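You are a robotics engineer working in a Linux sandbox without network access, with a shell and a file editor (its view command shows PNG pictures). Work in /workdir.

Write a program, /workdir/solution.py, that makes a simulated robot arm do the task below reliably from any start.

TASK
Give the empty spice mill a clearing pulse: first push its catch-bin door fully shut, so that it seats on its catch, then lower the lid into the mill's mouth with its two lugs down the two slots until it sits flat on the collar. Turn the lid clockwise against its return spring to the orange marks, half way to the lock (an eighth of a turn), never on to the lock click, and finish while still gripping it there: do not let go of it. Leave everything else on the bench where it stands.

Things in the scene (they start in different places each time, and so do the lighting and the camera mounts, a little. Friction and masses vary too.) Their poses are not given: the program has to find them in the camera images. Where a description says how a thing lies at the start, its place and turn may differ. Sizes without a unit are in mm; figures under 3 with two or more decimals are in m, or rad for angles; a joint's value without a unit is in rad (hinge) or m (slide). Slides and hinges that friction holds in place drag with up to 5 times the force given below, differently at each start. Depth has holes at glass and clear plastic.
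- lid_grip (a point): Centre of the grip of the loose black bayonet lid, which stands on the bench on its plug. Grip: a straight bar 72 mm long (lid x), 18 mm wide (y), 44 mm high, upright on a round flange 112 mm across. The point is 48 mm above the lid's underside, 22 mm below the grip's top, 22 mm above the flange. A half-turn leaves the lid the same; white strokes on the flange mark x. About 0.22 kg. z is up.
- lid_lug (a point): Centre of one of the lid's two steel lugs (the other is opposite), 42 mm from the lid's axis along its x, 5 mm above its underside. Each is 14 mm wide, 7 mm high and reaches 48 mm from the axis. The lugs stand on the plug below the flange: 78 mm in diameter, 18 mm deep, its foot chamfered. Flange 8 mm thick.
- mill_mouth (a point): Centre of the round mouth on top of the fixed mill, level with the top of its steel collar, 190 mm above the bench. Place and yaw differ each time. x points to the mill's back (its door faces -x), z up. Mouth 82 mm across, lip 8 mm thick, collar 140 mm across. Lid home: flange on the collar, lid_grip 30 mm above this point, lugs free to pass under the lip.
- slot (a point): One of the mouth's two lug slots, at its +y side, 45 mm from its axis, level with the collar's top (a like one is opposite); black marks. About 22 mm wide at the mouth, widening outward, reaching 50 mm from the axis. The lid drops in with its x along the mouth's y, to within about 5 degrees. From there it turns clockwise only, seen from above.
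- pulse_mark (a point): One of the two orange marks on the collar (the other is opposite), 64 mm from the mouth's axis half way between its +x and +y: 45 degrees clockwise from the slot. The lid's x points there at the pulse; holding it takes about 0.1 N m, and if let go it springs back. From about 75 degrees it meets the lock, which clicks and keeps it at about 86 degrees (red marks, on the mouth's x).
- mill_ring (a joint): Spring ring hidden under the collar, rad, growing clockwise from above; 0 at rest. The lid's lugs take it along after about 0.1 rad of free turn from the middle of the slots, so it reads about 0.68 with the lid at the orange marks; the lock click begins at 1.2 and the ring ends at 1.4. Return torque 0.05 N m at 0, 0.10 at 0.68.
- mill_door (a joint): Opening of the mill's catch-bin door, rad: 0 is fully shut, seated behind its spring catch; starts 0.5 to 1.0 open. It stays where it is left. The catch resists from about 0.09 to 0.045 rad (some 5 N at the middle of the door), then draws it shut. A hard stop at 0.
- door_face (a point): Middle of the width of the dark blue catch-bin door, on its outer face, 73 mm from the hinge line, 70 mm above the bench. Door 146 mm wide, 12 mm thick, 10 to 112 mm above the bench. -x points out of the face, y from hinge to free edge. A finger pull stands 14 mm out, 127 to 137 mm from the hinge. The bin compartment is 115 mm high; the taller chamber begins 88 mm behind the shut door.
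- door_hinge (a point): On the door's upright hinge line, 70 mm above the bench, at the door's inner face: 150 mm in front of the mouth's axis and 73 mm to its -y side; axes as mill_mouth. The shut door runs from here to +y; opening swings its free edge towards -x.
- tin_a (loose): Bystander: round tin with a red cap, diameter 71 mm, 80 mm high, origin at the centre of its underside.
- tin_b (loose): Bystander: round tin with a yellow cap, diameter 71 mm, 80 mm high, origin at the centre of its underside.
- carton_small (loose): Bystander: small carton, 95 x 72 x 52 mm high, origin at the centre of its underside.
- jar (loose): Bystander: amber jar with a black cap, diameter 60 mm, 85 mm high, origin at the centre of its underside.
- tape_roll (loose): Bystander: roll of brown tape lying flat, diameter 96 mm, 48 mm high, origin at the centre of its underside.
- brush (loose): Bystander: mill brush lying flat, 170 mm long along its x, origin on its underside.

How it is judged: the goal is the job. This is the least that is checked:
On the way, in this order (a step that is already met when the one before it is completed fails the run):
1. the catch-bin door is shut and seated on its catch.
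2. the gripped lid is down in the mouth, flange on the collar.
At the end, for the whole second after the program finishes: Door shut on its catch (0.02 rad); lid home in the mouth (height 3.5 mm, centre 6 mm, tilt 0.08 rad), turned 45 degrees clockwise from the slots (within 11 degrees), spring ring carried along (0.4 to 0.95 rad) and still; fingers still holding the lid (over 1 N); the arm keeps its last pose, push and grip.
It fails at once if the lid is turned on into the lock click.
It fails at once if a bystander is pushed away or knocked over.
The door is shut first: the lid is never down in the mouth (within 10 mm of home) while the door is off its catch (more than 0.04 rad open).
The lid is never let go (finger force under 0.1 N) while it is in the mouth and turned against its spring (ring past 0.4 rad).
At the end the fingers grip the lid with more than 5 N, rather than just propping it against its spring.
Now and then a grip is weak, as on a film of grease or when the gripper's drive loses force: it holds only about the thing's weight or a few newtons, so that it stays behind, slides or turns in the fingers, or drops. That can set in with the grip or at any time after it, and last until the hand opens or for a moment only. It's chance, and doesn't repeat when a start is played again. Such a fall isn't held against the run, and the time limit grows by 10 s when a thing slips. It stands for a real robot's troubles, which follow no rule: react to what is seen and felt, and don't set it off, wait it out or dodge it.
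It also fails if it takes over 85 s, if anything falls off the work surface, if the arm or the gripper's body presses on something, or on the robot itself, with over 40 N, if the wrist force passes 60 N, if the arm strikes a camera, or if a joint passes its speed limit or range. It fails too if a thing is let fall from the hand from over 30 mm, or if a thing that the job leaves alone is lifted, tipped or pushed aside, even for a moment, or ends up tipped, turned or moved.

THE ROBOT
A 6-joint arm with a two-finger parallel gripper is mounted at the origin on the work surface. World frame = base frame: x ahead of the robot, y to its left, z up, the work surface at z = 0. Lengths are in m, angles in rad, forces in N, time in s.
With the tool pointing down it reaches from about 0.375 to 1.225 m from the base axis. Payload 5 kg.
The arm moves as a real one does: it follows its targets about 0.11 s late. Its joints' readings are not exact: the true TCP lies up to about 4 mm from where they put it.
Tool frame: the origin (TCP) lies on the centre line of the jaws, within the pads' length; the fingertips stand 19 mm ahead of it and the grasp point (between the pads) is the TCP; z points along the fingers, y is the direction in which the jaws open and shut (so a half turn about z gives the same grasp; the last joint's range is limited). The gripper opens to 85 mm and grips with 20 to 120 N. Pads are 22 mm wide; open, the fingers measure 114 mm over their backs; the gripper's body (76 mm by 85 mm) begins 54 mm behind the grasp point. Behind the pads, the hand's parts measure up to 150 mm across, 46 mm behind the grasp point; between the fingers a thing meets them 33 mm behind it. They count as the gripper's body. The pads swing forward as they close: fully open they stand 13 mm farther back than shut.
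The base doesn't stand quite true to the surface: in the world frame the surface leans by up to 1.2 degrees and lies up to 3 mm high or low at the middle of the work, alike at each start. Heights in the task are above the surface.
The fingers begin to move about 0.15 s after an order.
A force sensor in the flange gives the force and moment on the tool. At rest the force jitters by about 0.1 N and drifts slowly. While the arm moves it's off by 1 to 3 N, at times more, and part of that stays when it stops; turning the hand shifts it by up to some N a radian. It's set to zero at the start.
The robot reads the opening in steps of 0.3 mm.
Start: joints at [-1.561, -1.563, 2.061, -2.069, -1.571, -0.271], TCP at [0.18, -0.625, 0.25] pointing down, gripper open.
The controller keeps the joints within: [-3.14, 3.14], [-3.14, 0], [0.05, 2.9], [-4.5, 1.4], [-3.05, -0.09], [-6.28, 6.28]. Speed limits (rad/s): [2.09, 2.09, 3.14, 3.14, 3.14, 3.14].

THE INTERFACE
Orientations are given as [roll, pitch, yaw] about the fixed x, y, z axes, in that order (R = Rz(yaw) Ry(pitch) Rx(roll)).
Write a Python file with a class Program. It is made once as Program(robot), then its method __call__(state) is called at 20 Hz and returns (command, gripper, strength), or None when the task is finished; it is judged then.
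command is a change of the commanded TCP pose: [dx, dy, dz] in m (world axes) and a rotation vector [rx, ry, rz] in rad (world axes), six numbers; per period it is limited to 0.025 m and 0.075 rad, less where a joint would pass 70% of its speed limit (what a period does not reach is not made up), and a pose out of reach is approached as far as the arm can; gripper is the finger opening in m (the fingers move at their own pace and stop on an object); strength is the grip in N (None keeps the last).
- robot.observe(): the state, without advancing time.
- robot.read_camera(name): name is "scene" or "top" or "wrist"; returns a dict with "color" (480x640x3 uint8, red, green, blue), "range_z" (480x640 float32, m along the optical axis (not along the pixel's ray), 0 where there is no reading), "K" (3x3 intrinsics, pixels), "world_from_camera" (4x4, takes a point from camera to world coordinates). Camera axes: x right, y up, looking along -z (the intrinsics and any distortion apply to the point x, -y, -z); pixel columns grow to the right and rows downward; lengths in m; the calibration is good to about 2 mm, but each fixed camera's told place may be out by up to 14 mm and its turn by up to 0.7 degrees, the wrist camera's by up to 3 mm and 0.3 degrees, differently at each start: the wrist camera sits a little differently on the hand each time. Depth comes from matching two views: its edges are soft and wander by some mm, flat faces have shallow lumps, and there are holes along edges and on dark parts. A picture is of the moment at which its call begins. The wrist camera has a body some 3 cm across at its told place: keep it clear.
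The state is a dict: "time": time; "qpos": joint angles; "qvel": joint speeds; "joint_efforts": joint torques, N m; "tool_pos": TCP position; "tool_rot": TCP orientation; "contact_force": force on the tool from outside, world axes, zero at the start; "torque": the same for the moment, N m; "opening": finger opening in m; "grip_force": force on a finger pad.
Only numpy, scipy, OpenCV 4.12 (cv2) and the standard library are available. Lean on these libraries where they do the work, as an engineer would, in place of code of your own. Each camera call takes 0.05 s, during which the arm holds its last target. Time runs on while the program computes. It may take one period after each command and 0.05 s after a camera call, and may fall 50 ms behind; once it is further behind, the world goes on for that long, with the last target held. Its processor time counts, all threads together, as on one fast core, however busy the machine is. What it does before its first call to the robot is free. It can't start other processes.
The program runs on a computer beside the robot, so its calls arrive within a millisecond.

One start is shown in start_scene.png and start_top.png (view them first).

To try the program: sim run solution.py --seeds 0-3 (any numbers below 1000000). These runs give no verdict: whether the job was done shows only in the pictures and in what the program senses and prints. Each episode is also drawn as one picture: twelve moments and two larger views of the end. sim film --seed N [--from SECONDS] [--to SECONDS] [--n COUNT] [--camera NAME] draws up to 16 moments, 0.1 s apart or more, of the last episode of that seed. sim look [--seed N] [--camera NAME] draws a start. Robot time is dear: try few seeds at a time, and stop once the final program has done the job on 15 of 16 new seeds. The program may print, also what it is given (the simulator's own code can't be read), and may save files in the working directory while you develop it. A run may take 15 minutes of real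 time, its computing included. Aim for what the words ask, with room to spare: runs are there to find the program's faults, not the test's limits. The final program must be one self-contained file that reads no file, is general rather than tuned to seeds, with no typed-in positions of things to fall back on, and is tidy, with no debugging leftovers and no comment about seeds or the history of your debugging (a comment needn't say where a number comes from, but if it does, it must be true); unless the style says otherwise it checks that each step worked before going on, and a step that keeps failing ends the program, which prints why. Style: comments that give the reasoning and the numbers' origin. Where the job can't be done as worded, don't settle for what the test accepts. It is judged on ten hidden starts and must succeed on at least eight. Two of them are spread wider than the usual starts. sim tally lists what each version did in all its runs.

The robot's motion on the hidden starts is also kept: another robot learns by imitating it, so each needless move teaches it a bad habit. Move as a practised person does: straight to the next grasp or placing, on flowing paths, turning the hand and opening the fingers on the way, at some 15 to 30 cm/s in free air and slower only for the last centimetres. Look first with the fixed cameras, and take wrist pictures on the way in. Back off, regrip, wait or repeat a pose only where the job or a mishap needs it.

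```bash
cd /workdir; ls -la; sim --help; nproc; python3 -V
```

View /workdir/start_scene.png

View /workdir/start_top.png

```text
total 912
drwxr-xr-x  3 agent agent   4096 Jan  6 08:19 .
drwxr-xr-x 23 root  root    4096 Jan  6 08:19 ..
drwxr-xr-x  2 agent agent   4096 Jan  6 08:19 pics
-rw-r--r--  1 agent agent 513931 Jan  1  1970 start_scene.png
-rw-r--r--  1 agent agent 402290 Jan  1  1970 start_top.png
usage: sim [-h] {run,look,film,tally} ...

positional arguments:
  {run,look,film,tally}

options:
  -h, --help            show this help message and exit
4
Python 3.13.15
```

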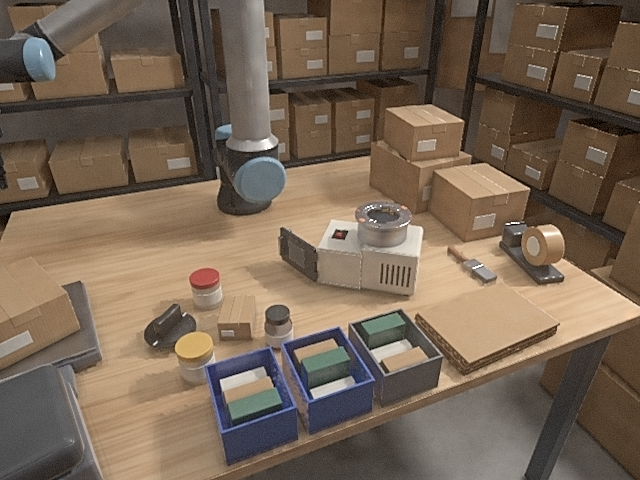

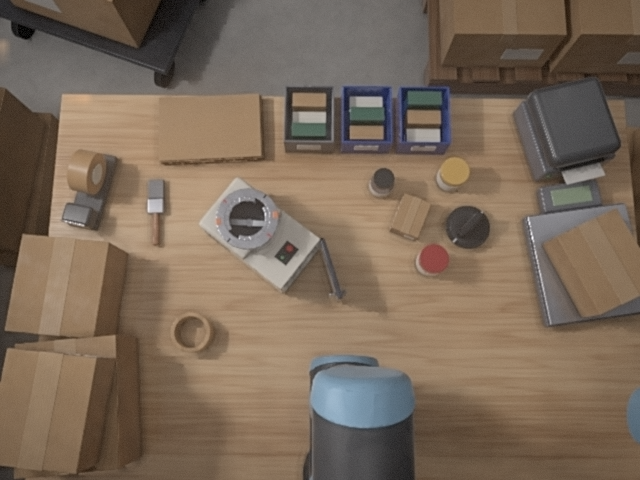

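```bash
cd /workdir; for c in run look film tally; do sim $c --help; done; ls pics; python3 -c "import scipy,numpy,cv2;print(scipy.__version__,numpy.__version__,cv2.__version__)"; pip list 2>/dev/null
```

```text
usage: sim run [-h] [--seeds SEEDS] [--film] program

positional arguments:
  program

options:
  -h, --help     show this help message and exit
  --seeds SEEDS
  --film
usage: sim look [-h] [--seed SEED] [--camera CAMERA]

options:
  -h, --help       show this help message and exit
  --seed SEED
  --camera CAMERA
usage: sim film [-h] [--seed SEED] [--from START] [--to STOP] [--n N]
                [--camera CAMERA]

options:
  -h, --help       show this help message and exit
  --seed SEED
  --from START
  --to STOP
  --n N
  --camera CAMERA
usage: sim tally [-h] [program]

positional arguments:
  program

options:
  -h, --help  show this help message and exit
1.16.1 2.3.5 4.12.0
```

```bash
cd /workdir; mkdir -p data; cat > cap.py <<'E'
import numpy as np, pickle, os, time
class Program:
    def __init__(s, robot): s.r=robot
    def __call__(s, st):
        d={n:s.r.read_camera(n) for n in ("top","scene","wrist")}
        d['top2']=s.r.read_camera('top')
        d['st']=st
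        f='data/cap_%d.pkl'%time.time_ns()
        pickle.dump(d,open(f,'wb'))
        print(f, st)
        for n in ("top","scene","wrist"): print(n,d[n]['K'],d[n]['world_from_camera'], list(d[n].keys()))
        return None
E
time sim run cap.py --seeds 0-1; ls data pics
```

```text
seed 0: ran (1.5 s)
  peaks (forces smoothed over 0.04 s; joint_speed as a share of its limit): {'wrist_N': 0.04, 'joint_speed': 0.0}
  printed:
    data/cap_1799223621914875729.pkl {'time': 0.0, 'qpos': array([-1.56100551, -1.56330288,  2.06121053, -2.06879801, -1.57080052,
           -0.27101444]), 'qvel': array([ 3.52457972e-04, -2.95885318e-04, -1.04078480e-03,  4.54736524e-05,
           -1.52672239e-03,  2.96099762e-04]), 'joint_efforts': array([-7.91366113e-01, -4.09633605e+01, -4.18074721e+01, -4.16515355e+00,
           -2.04134107e-02,  2.08999437e-03]), 'tool_pos': array([ 0.18012232, -0.62455666,  0.25034117]), 'tool_rot': array([ 3.14156344e+00, -8.94791261e-05, -1.28999107e+00]), 'contact_force': array([0., 0., 0.]), 'torque': array([-3.11766288e-05, -4.38665128e-04,  2.65353098e-04]), 'grip_force': 0.0, 'opening': 0.085408}
    top [[611.94910743   0.         321.4536751 ]
     [  0.         611.94910743 241.37185936]
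     [  0.           0.           1.        ]] [[-0.0129291   0.97993737 -0.19888589  0.26696871]
     [-0.99979105 -0.01581875 -0.01294705  0.04196172]
     [-0.01583343  0.19867694  0.97993713  1.49740024]
     [ 0.          0.          0.          1.        ]] ['color', 'range_z', 'K', 'world_from_camera']
    scene [[441.89333257   0.         325.76426033]
     [  0.         441.89333257 235.08465087]
     [  0.           0.           1.        ]] [[ 0.38449409 -0.498467    0.77697809  1.38917626]
     [ 0.92278903  0.18475278 -0.33812249 -0.2987049 ]
     [ 0.02499404  0.84699295  0.53101623  0.72440301]
     [ 0.          0.          0.          1.        ]] ['color', 'range_z', 'K', 'world_from_camera']
    wrist [[420.06985085   0.         324.5940786 ]
     [  0.         420.06985085 235.17161949]
     [  0.           0.           1.        ]] [[-9.61039540e-01  2.65100434e-01  7.82608614e-02  2.14099850e-01]
     [-2.76410897e-01 -9.21575002e-01 -2.72573903e-01 -6.90001372e-01]
     [-1.36206304e-04 -2.83586453e-01  9.58946664e-01  3.74202335e-01]
     [ 0.00000000e+00  0.00000000e+00  0.00000000e+00  1.00000000e+00]] ['color', 'range_z', 'K', 'world_from_camera']
seed 1: ran (1.5 s)
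  peaks (forces smoothed over 0.04 s; joint_speed as a share of its limit): {'wrist_N': 0.04, 'joint_speed': 0.0}
  printed:
    data/cap_1799223621866916505.pkl {'time': 0.0, 'qpos': array([-1.56099881, -1.56329674,  2.06120118, -2.06880469, -1.57079862,
           -0.2709967 ]), 'qvel': array([-1.66248416e-04,  6.97665094e-05, -9.30153665e-04,  3.26437113e-04,
           -8.33244264e-05,  9.50588105e-04]), 'joint_efforts': array([-7.90191397e-01, -4.09704640e+01, -4.18047910e+01, -4.16434907e+00,
           -1.44273198e-02,  4.96772709e-03]), 'tool_pos': array([ 0.18012709, -0.62456277,  0.25034393]), 'tool_rot': array([ 3.14156262e+00, -9.95081460e-05, -1.29000211e+00]), 'contact_force': array([0., 0., 0.]), 'torque': array([0.00508438, 0.00338939, 0.00191585]), 'grip_force': 0.0, 'opening': 0.085408}
    top [[611.94910743   0.         321.4536751 ]
     [  0.         611.94910743 241.37185936]
     [  0.           0.           1.        ]] [[-0.03728135  0.97784078 -0.20600365  0.23948041]
     [-0.99882894 -0.04282434 -0.02251268  0.05531671]
     [-0.03083578  0.2049231   0.97829222  1.51216076]
     [ 0.          0.          0.          1.        ]] ['color', 'range_z', 'K', 'world_from_camera']
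    scene [[441.89333257   0.         325.76426033]
     [  0.         441.89333257 235.08465087]
     [  0.           0.           1.        ]] [[ 0.40409747 -0.47570963  0.78128457  1.39570654]
     [ 0.91424671  0.18269361 -0.36162965 -0.31703792]
     [ 0.02929501  0.86042047  0.50874199  0.67810354]
     [ 0.          0.          0.          1.        ]] ['color', 'range_z', 'K', 'world_from_camera']
    wrist [[420.06985085   0.         324.5940786 ]
     [  0.         420.06985085 235.17161949]
     [  0.           0.           1.        ]] [[-9.61039540e-01  2.65100434e-01  7.82608614e-02  2.14099120e-01]
     [-2.76410897e-01 -9.21575002e-01 -2.72573903e-01 -6.90001438e-01]
     [-1.36206304e-04 -2.83586453e-01  9.58946664e-01  3.74200647e-01]
     [ 0.00000000e+00  0.00000000e+00  0.00000000e+00  1.00000000e+00]] ['color', 'range_z', 'K', 'world_from_camera']
2 run
data:
cap_1799223621866916505.pkl
cap_1799223621914875729.pkl

pics:

real	0m4.052s
user	0m0.025s
sys	0m0.008s
```

```bash
cd /workdir; rm data/*; sed -i '/for n in ("top","scene","wrist"): print/d; s/print(f, st)/print(f)/' cap.py; sim run cap.py --seeds 0-15 > log; python3 - <<'E'
import re,os
t=open('log').read()
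for s,f in re.findall(r'seed (\d+):.*?(data/cap_\d+.pkl)',t,re.S): os.rename(f,f'data/s{s}.pkl')
import pickle,numpy as np,cv2
D=[pickle.load(open(f'data/s{i}.pkl','rb')) for i in range(16)]
for k in range(2):
  im=np.vstack([np.hstack([D[k*8+r*2+c]['top']['color'][60:420] for c in range(2)]) for r in range(4)])
  cv2.imwrite(f'pics/top{k}.png',im[...,::-1])
E
ls data
```

View /workdir/pics/top0.png

View /workdir/pics/top1.png

```text
s0.pkl
s1.pkl
s10.pkl
s11.pkl
s12.pkl
s13.pkl
s14.pkl
s15.pkl
s2.pkl
s3.pkl
s4.pkl
s5.pkl
s6.pkl
s7.pkl
s8.pkl
s9.pkl
```

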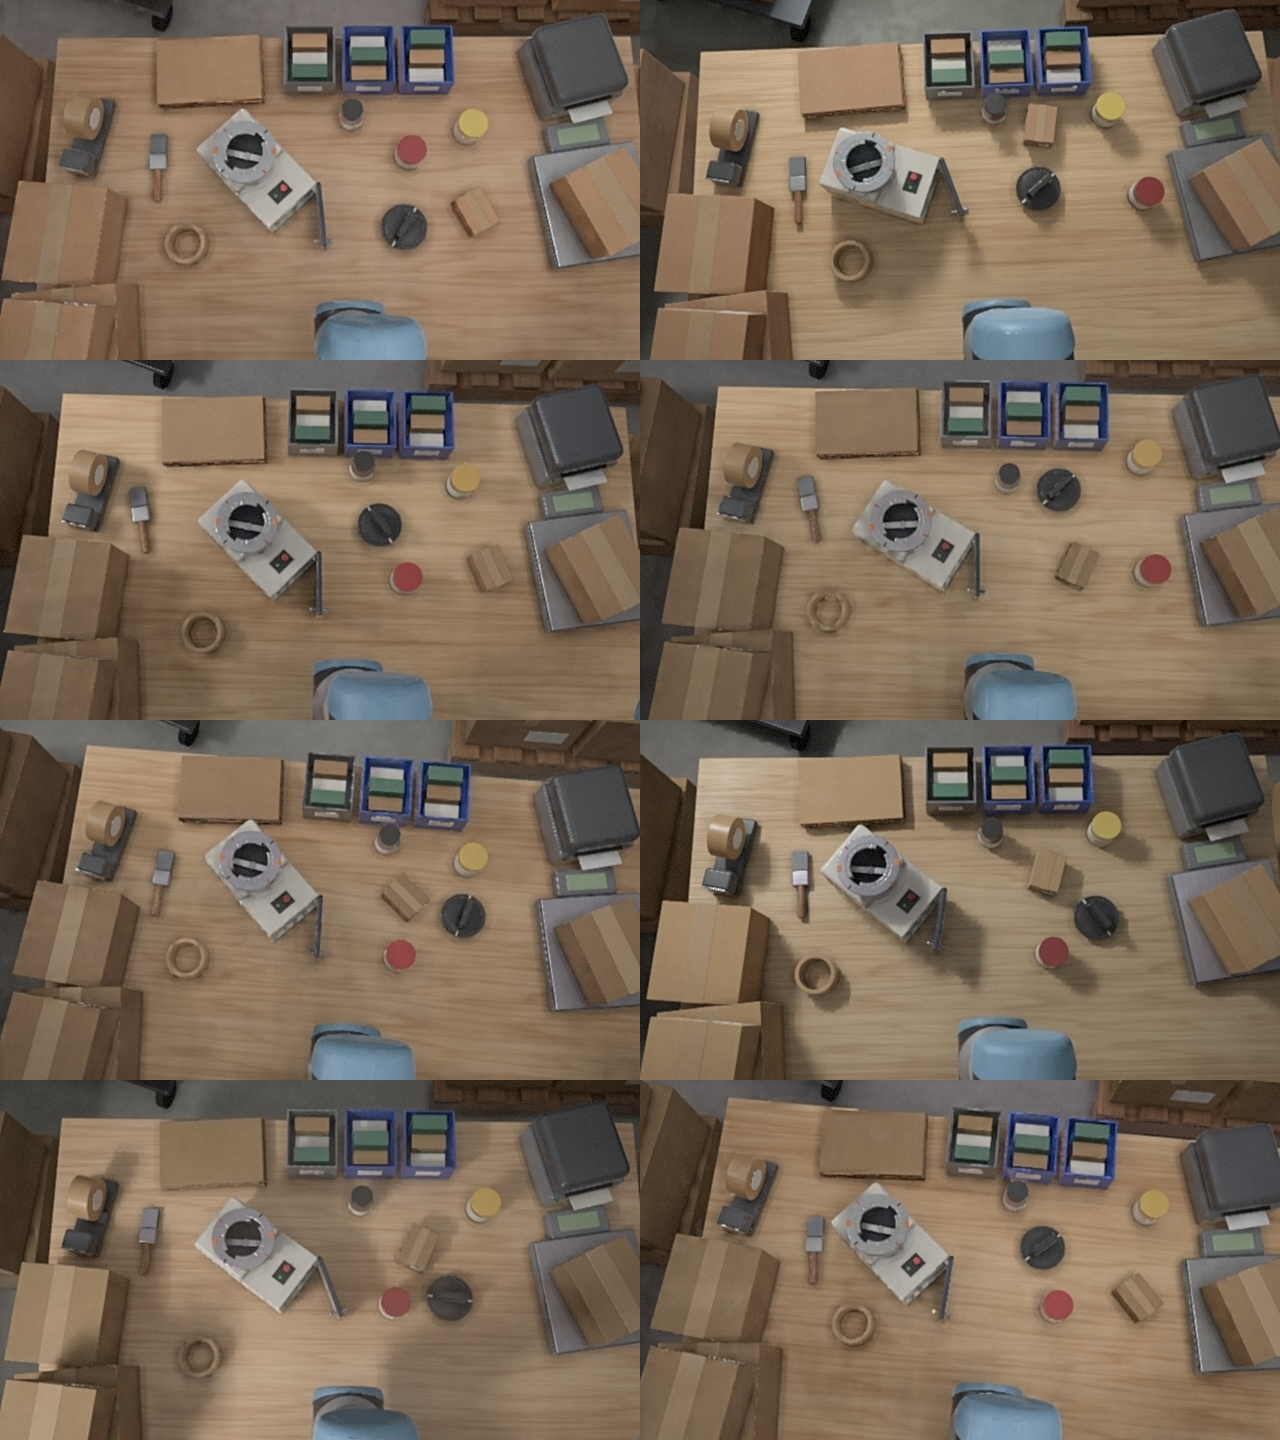

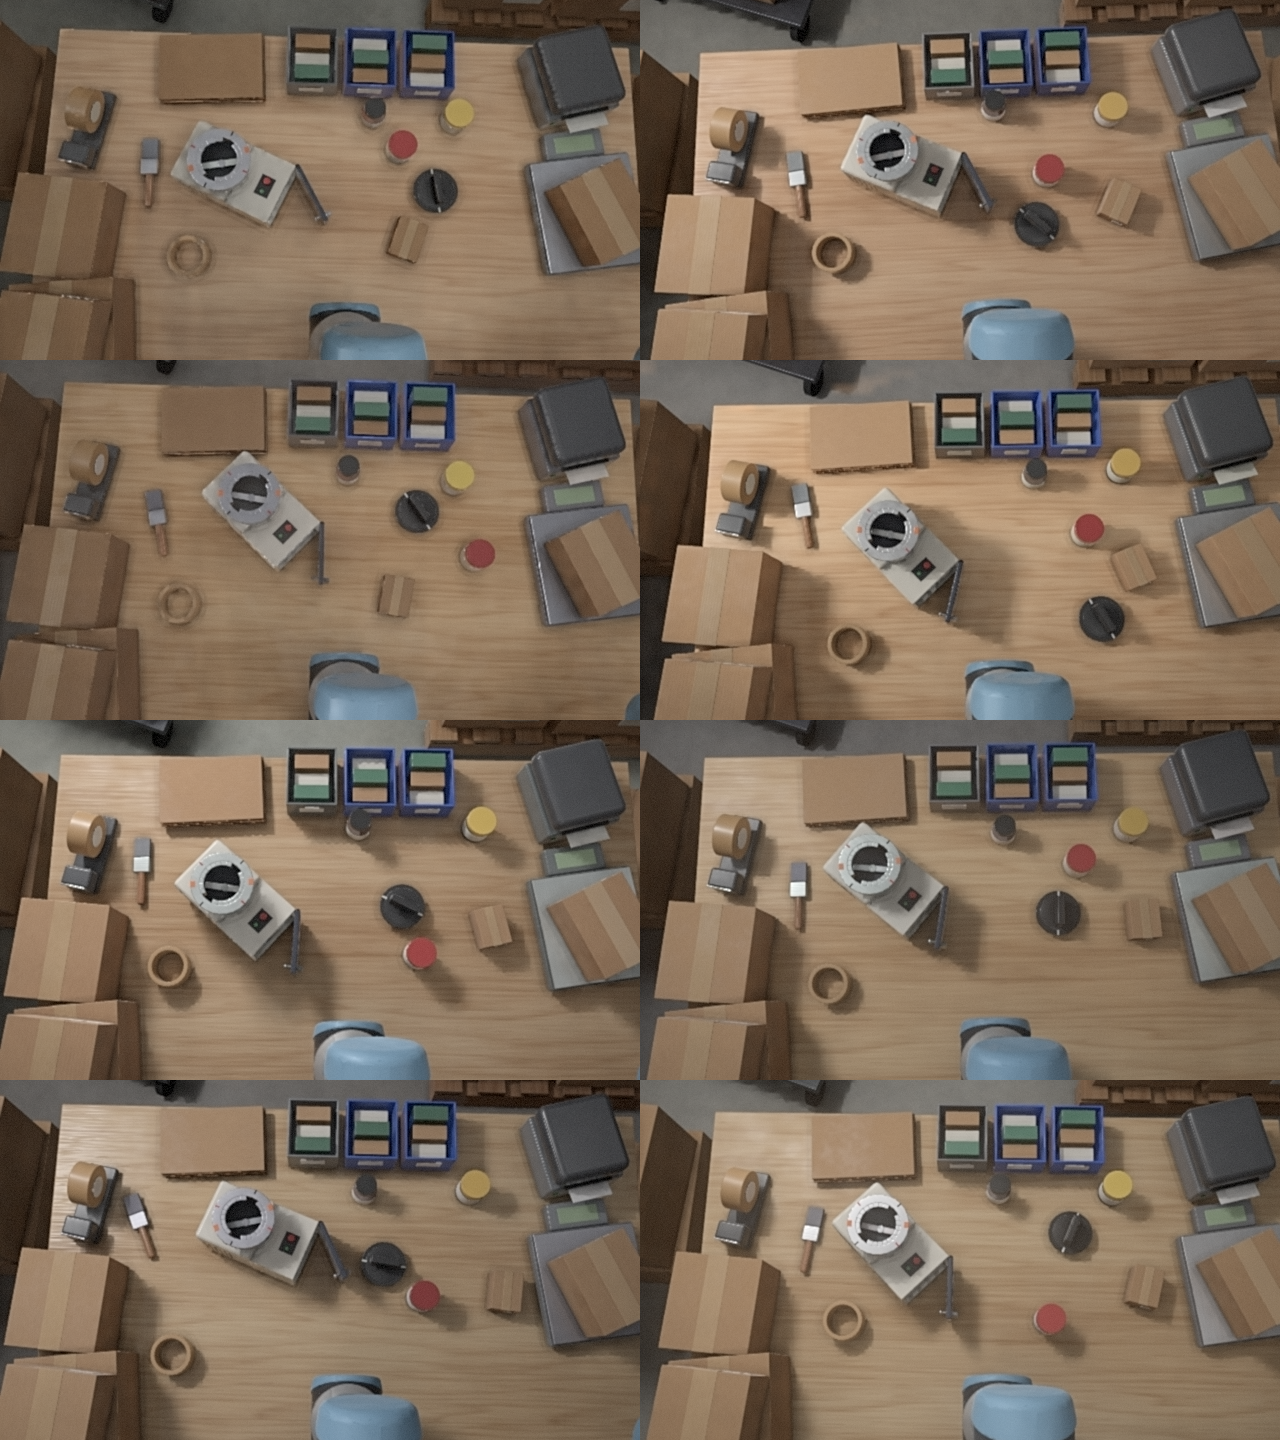

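```bash
cd /workdir; cat > u.py <<'E'
import pickle,numpy as np,cv2
def load(i): return pickle.load(open(f'data/s{i}.pkl','rb'))
def cloud(c):
    K=c['K'];z=c['range_z'];v,u=np.mgrid[:480,:640]
    p=np.stack([(u-K[0,2])/K[0,0]*z,-(v-K[1,2])/K[1,1]*z,-z],-1)
    T=c['world_from_camera'];return p@T[:3,:3].T+T[:3,3]
def hm(c,lo=-.02,hi=.22):
    P=cloud(c);h=cv2.applyColorMap(np.clip((P[...,2]-lo)/(hi-lo)*255,0,255).astype('u1'),cv2.COLORMAP_TURBO);h[c['range_z']==0]=0;return h
E
python3 - <<'E'
from u import *
rows=[]
for i in (14,5):
    d=load(i)
    a=d['top'];b=d['scene']
    f=lambda x:cv2.resize(x,None,fx=2.2,fy=2.2,interpolation=cv2.INTER_NEAREST)
    rows.append(np.hstack([f(a['color'][130:330,160:500,::-1]),f(hm(a)[130:330,160:500])]))
    rows.append(np.hstack([f(b['color'][180:380,120:460,::-1]),f(hm(b)[180:380,120:460])]))
cv2.imwrite('pics/a.png',np.vstack(rows))
cv2.imwrite('pics/b.png',np.hstack([d['wrist']['color'][...,::-1],hm(d['wrist'],-.02,.3)]))
E
```

View /workdir/pics/a.png

View /workdir/pics/b.png

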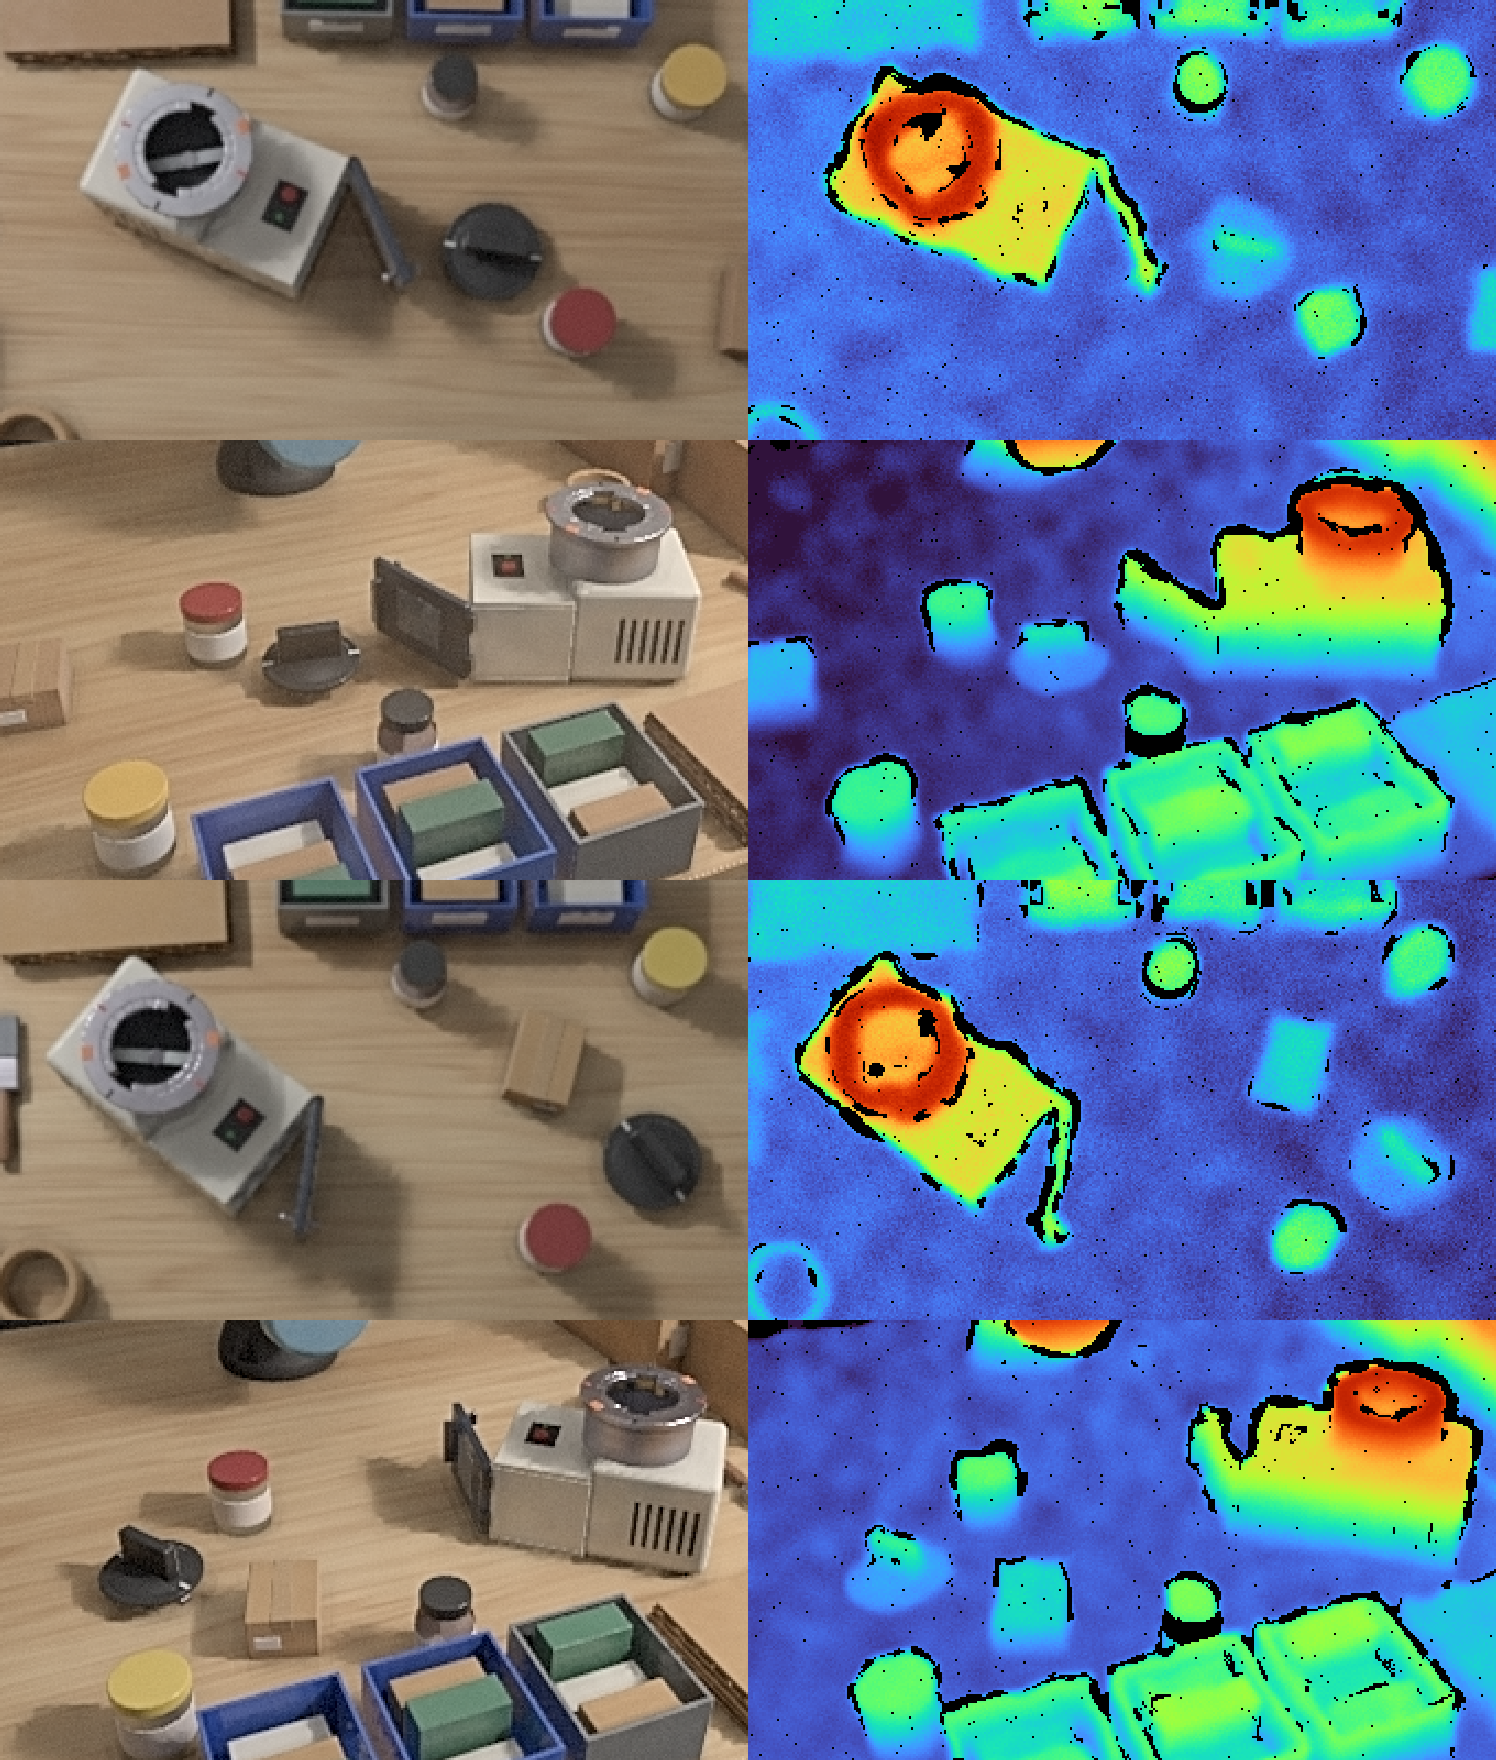

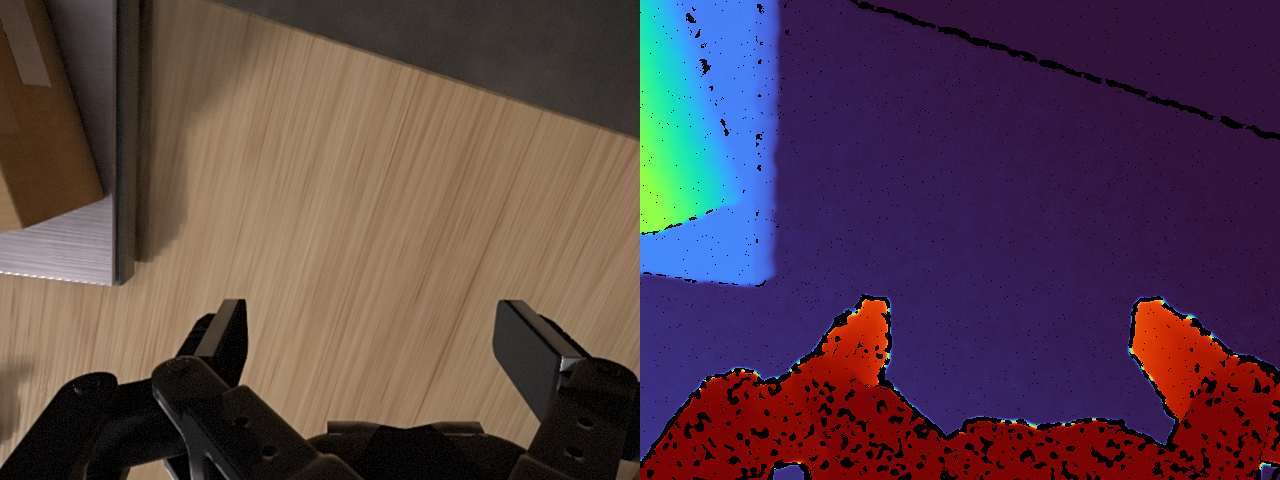

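```bash
cd /workdir; cat >> u.py <<'E'
def plane(P,ok):
    p=P[ok];p=p[(abs(p[:,2])<.05)][::7]
    A=np.c_[p[:,:2],np.ones(len(p))];c=np.array([0,0,np.median(p[:,2])])
    for t in (.03,.015,.008,.005,.004):
        k=abs(A@c-p[:,2])<t;c=np.linalg.lstsq(A[k],p[k,2],rcond=None)[0]
    return c,np.std((A@c-p[:,2])[k])
E
python3 - <<'E'
from u import *
np.set_printoptions(precision=4,suppress=True)
from scipy import ndimage as ni
acc=[];acol=[]
for i in range(16):
    d=load(i);o=[]
    for n in ('top','scene','wrist'):
        c=d[n];P=cloud(c);ok=c['range_z']>0
        if n!='wrist': ok&=(P[...,0]>.3)&(P[...,0]<.9)&(abs(P[...,1])<.5)
        pl,s=plane(P,ok);o+=[pl,round(s,4)]
        if n=='top':
            h=P[...,2]-P[...,:2]@pl[:2]-pl[2]
            hsv=cv2.cvtColor(c['color'],cv2.COLOR_RGB2HSV)
            m=ok&(abs(h-.19)<.012)&(P[...,1]<.4)&(P[...,0]>.5)
            ctr=P[m].mean(0)
            b=ok&(abs(h-.115)<.008)&(np.linalg.norm(P[...,:2]-ctr[:2],axis=-1)<.165)&(np.linalg.norm(P[...,:2]-ctr[:2],axis=-1)>.11)
            v=ctr[:2]-np.median(P[b],0)[:2];yaw=np.arctan2(v[1],v[0])
            o+=[ctr,round(np.degrees(yaw)),np.median(h[m]).round(4)]
            q=(P[ok][:,:2]-ctr[:2])@np.array([[np.cos(yaw),-np.sin(yaw)],[np.sin(yaw),np.cos(yaw)]])
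            acc.append(np.c_[q,h[ok]])
    print(i,*o)
a=np.vstack(acc)
from scipy.stats import binned_statistic_2d as b2
H=b2(a[:,0],a[:,1],a[:,2],'median',bins=[np.arange(-.2,.121,.01),np.arange(-.1,.101,.01)]).statistic
np.set_printoptions(linewidth=200)
for x,r in zip(np.arange(-195,120,10),H): print('%5d'%x,np.nan_to_num(r*1000).astype(int))
E
```

```text
0 [ 0.007   0.0194 -0.0024] 0.0022 [0.5983 0.229  0.1914] 46 0.1851 [-0.0012  0.0255  0.0169] 0.002 [0.0137 0.024  0.0017] 0.0009
1 [ 0.006   0.0283 -0.0096] 0.0022 [0.5709 0.3057 0.1874] 66 0.1847 [ 0.0094  0.0239 -0.011 ] 0.0019 [0.0107 0.0233 0.0019] 0.0009
2 [0.0117 0.018  0.0064] 0.0022 [0.5742 0.2324 0.2016] 48 0.1842 [ 0.0072  0.0286 -0.0099] 0.002 [ 0.0079  0.021  -0.0021] 0.0009
3 [0.0067 0.01   0.0082] 0.0022 [0.5558 0.2238 0.1989] 63 0.1848 [ 0.009   0.0129 -0.0147] 0.002 [0.0117 0.0238 0.0003] 0.0009
4 [ 0.0028  0.0164 -0.0181] 0.0022 [0.6092 0.2533 0.1727] 44 0.1849 [0.0009 0.0187 0.0133] 0.002 [ 0.0106  0.0235 -0.0019] 0.0009
5 [ 0.0086  0.0187 -0.001 ] 0.0022 [0.5932 0.2722 0.1941] 57 0.185 [0.0009 0.0123 0.0061] 0.0019 [ 0.0098  0.0213 -0.0044] 0.0009
6 [0.0067 0.0084 0.0024] 0.0022 [0.5799 0.232  0.1936] 54 0.1856 [ 0.0099  0.0167 -0.003 ] 0.002 [0.0112 0.0236 0.0007] 0.0009
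7 [ 0.0185  0.0163 -0.0093] 0.0022 [0.5893 0.2794 0.191 ] 52 0.1849 [-0.001   0.0206  0.0049] 0.0019 [0.0083 0.0241 0.    ] 0.0009
8 [0.0071 0.0151 0.0052] 0.0022 [0.5723 0.2778 0.1988] 69 0.1852 [ 0.0134  0.009  -0.0196] 0.002 [ 0.0072  0.0218 -0.0002] 0.0009
9 [ 0.012   0.0153 -0.0087] 0.0022 [0.6253 0.2393 0.1881] 61 0.1859 [ 0.0114  0.0275 -0.0076] 0.002 [ 0.01    0.0185 -0.0032] 0.0009
10 [ 0.006   0.0268 -0.0082] 0.0022 [0.6166 0.2344 0.1863] 52 0.1842 [ 0.0125  0.0234 -0.0075] 0.002 [ 0.0124  0.0225 -0.0035] 0.0009
11 [-0.0014  0.0149 -0.0035] 0.0022 [0.5597 0.2469 0.186 ] 35 0.1865 [ 0.0037  0.0138 -0.0084] 0.0019 [0.0057 0.0213 0.0009] 0.0009
12 [ 0.0111  0.0232 -0.0145] 0.0022 [0.5699 0.2978 0.1843] 49 0.1856 [ 0.015   0.0104 -0.0238] 0.002 [0.0123 0.0229 0.0004] 0.0009
13 [ 0.0178  0.0187 -0.0043] 0.0022 [0.6225 0.2888 0.1963] 50 0.1841 [ 0.0107  0.014  -0.018 ] 0.002 [ 0.0084  0.0181 -0.0027] 0.0009
14 [0.0052 0.0171 0.0041] 0.0022 [0.5988 0.25   0.1957] 70 0.1839 [ 0.0069  0.0285 -0.0065] 0.0019 [ 0.0125  0.0213 -0.0024] 0.0009
15 [ 0.0024  0.0218 -0.0033] 0.0022 [0.5986 0.2805 0.1912] 43 0.1871 [ 0.0094  0.0238 -0.01  ] 0.002 [0.0107 0.0266 0.0037] 0.0009
 -195 [-1 -1  0  3 14 20 40 28  9  0  0  0  0  0  0  0  0  0  0 -1]
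 -185 [-1  0  2 13 30 49 29 10  1  0  0 -1 -1  0  0  0  0  0  0  0]
 -175 [ 0  3 12 37 68 42 10  1  1  1  0 -1  0 -1  0  0  0  0  0  0]
 -165 [ 2 10 59 81 67 13  2  0  1  1  1  0  0  0  1  1  0  0  0  0]
 -155 [10 65 84 80 20  9  6  5  5  6  6  6  6  7  9  8  4  1  0 -1]
 -145 [14 82 85 91 84 80 83 82 81 77 75 81 89 88 86 76 36 11  1  0]
 -135 [ 16  69 102 108 113 114 115 114 113 111 110 111 111 111 111 110 102  36   3   0]
 -125 [ 14  38 103 111 114 115 115 116 115 114 113 113 113 113 114 113 108  57   5   0]
 -115 [ 14  37 102 110 113 114 115 116 117 116 116 114 114 114 114 113 108  62   6   1]
 -105 [ 15  42  99 110 113 114 114 116 117 117 116 115 115 114 114 114 108  55   6   0]
  -95 [ 17  53  97 110 113 113 113 114 115 115 115 115 115 114 115 114 109  53   6   0]
  -85 [ 18  52  96 111 113 113 114 113 113 114 114 114 114 113 114 113 109  50   5   0]
  -75 [ 20  55  96 111 114 114 113 114 116 117 116 115 114 114 114 112 108  60   4  -1]
  -65 [ 15  48  95 111 114 116 119 128 151 156 150 136 122 115 113 113 108  50   4   0]
  -55 [ 13  50  95 112 119 135 174 182 184 185 184 183 175 145 117 113 108  41   3  -1]
  -45 [ 11  43  97 119 146 182 185 183 179 180 182 183 185 183 151 119 108  38   2  -1]
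  -35 [ 10  39 102 136 178 186 182 170 159 152 162 171 176 183 184 140 113  32   1  -1]
  -25 [  8  31 112 169 183 183 167 147 142 141 142 147 162 175 183 172 121  37   0  -2]
  -15 [ 11  26 140 177 180 170 142 137 138 138 136 139 146 165 179 179 128  37   0  -2]
   -5 [ 15  69 158 177 173 144 134 132 137 139 137 136 139 149 173 181 138  35   1  -2]
    5 [ 17   7 152 176 174 138 131 131 133 138 140 137 136 144 174 182 140  32   0  -2]
   15 [ 18   1 153 174 179 158 131 130 131 134 139 139 138 151 180 182 136  22   0  -1]
   25 [ 18   7 148 172 183 181 141 132 132 133 138 141 147 177 185 180 131  21   0  -1]
   35 [ 11  10 140 165 182 185 175 147 135 135 138 149 175 186 185 170 126  25   1   0]
   45 [  8  16 131 159 174 182 183 179 171 170 173 181 185 185 177 147 121  24   1   0]
   55 [ 16  76 123 145 158 174 181 183 185 185 186 185 184 177 155 136 120  34   1  -1]
   65 [ 24  82 115 135 146 157 170 174 177 178 177 177 171 156 141 130 118  33   1  -1]
   75 [ 27  85 113 128 137 141 149 154 159 159 160 156 146 138 131 127 114  25   1  -1]
   85 [ 30  87 108 122 125 130 132 133 136 137 138 136 131 127 125 123 107  20   1   0]
   95 [ 29  76 101 108 112 115 113 114 115 116 117 119 117 114 115 115  97  12   0   0]
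  105 [ 20  43  79  87  94  94  95  94  94  93  96 102 100 101 100 101  30   7   0   0]
  115 [18 12  2 16 50 50 79 79 67 67 73 79 82 87 76 68 14  6  0 -1]
```

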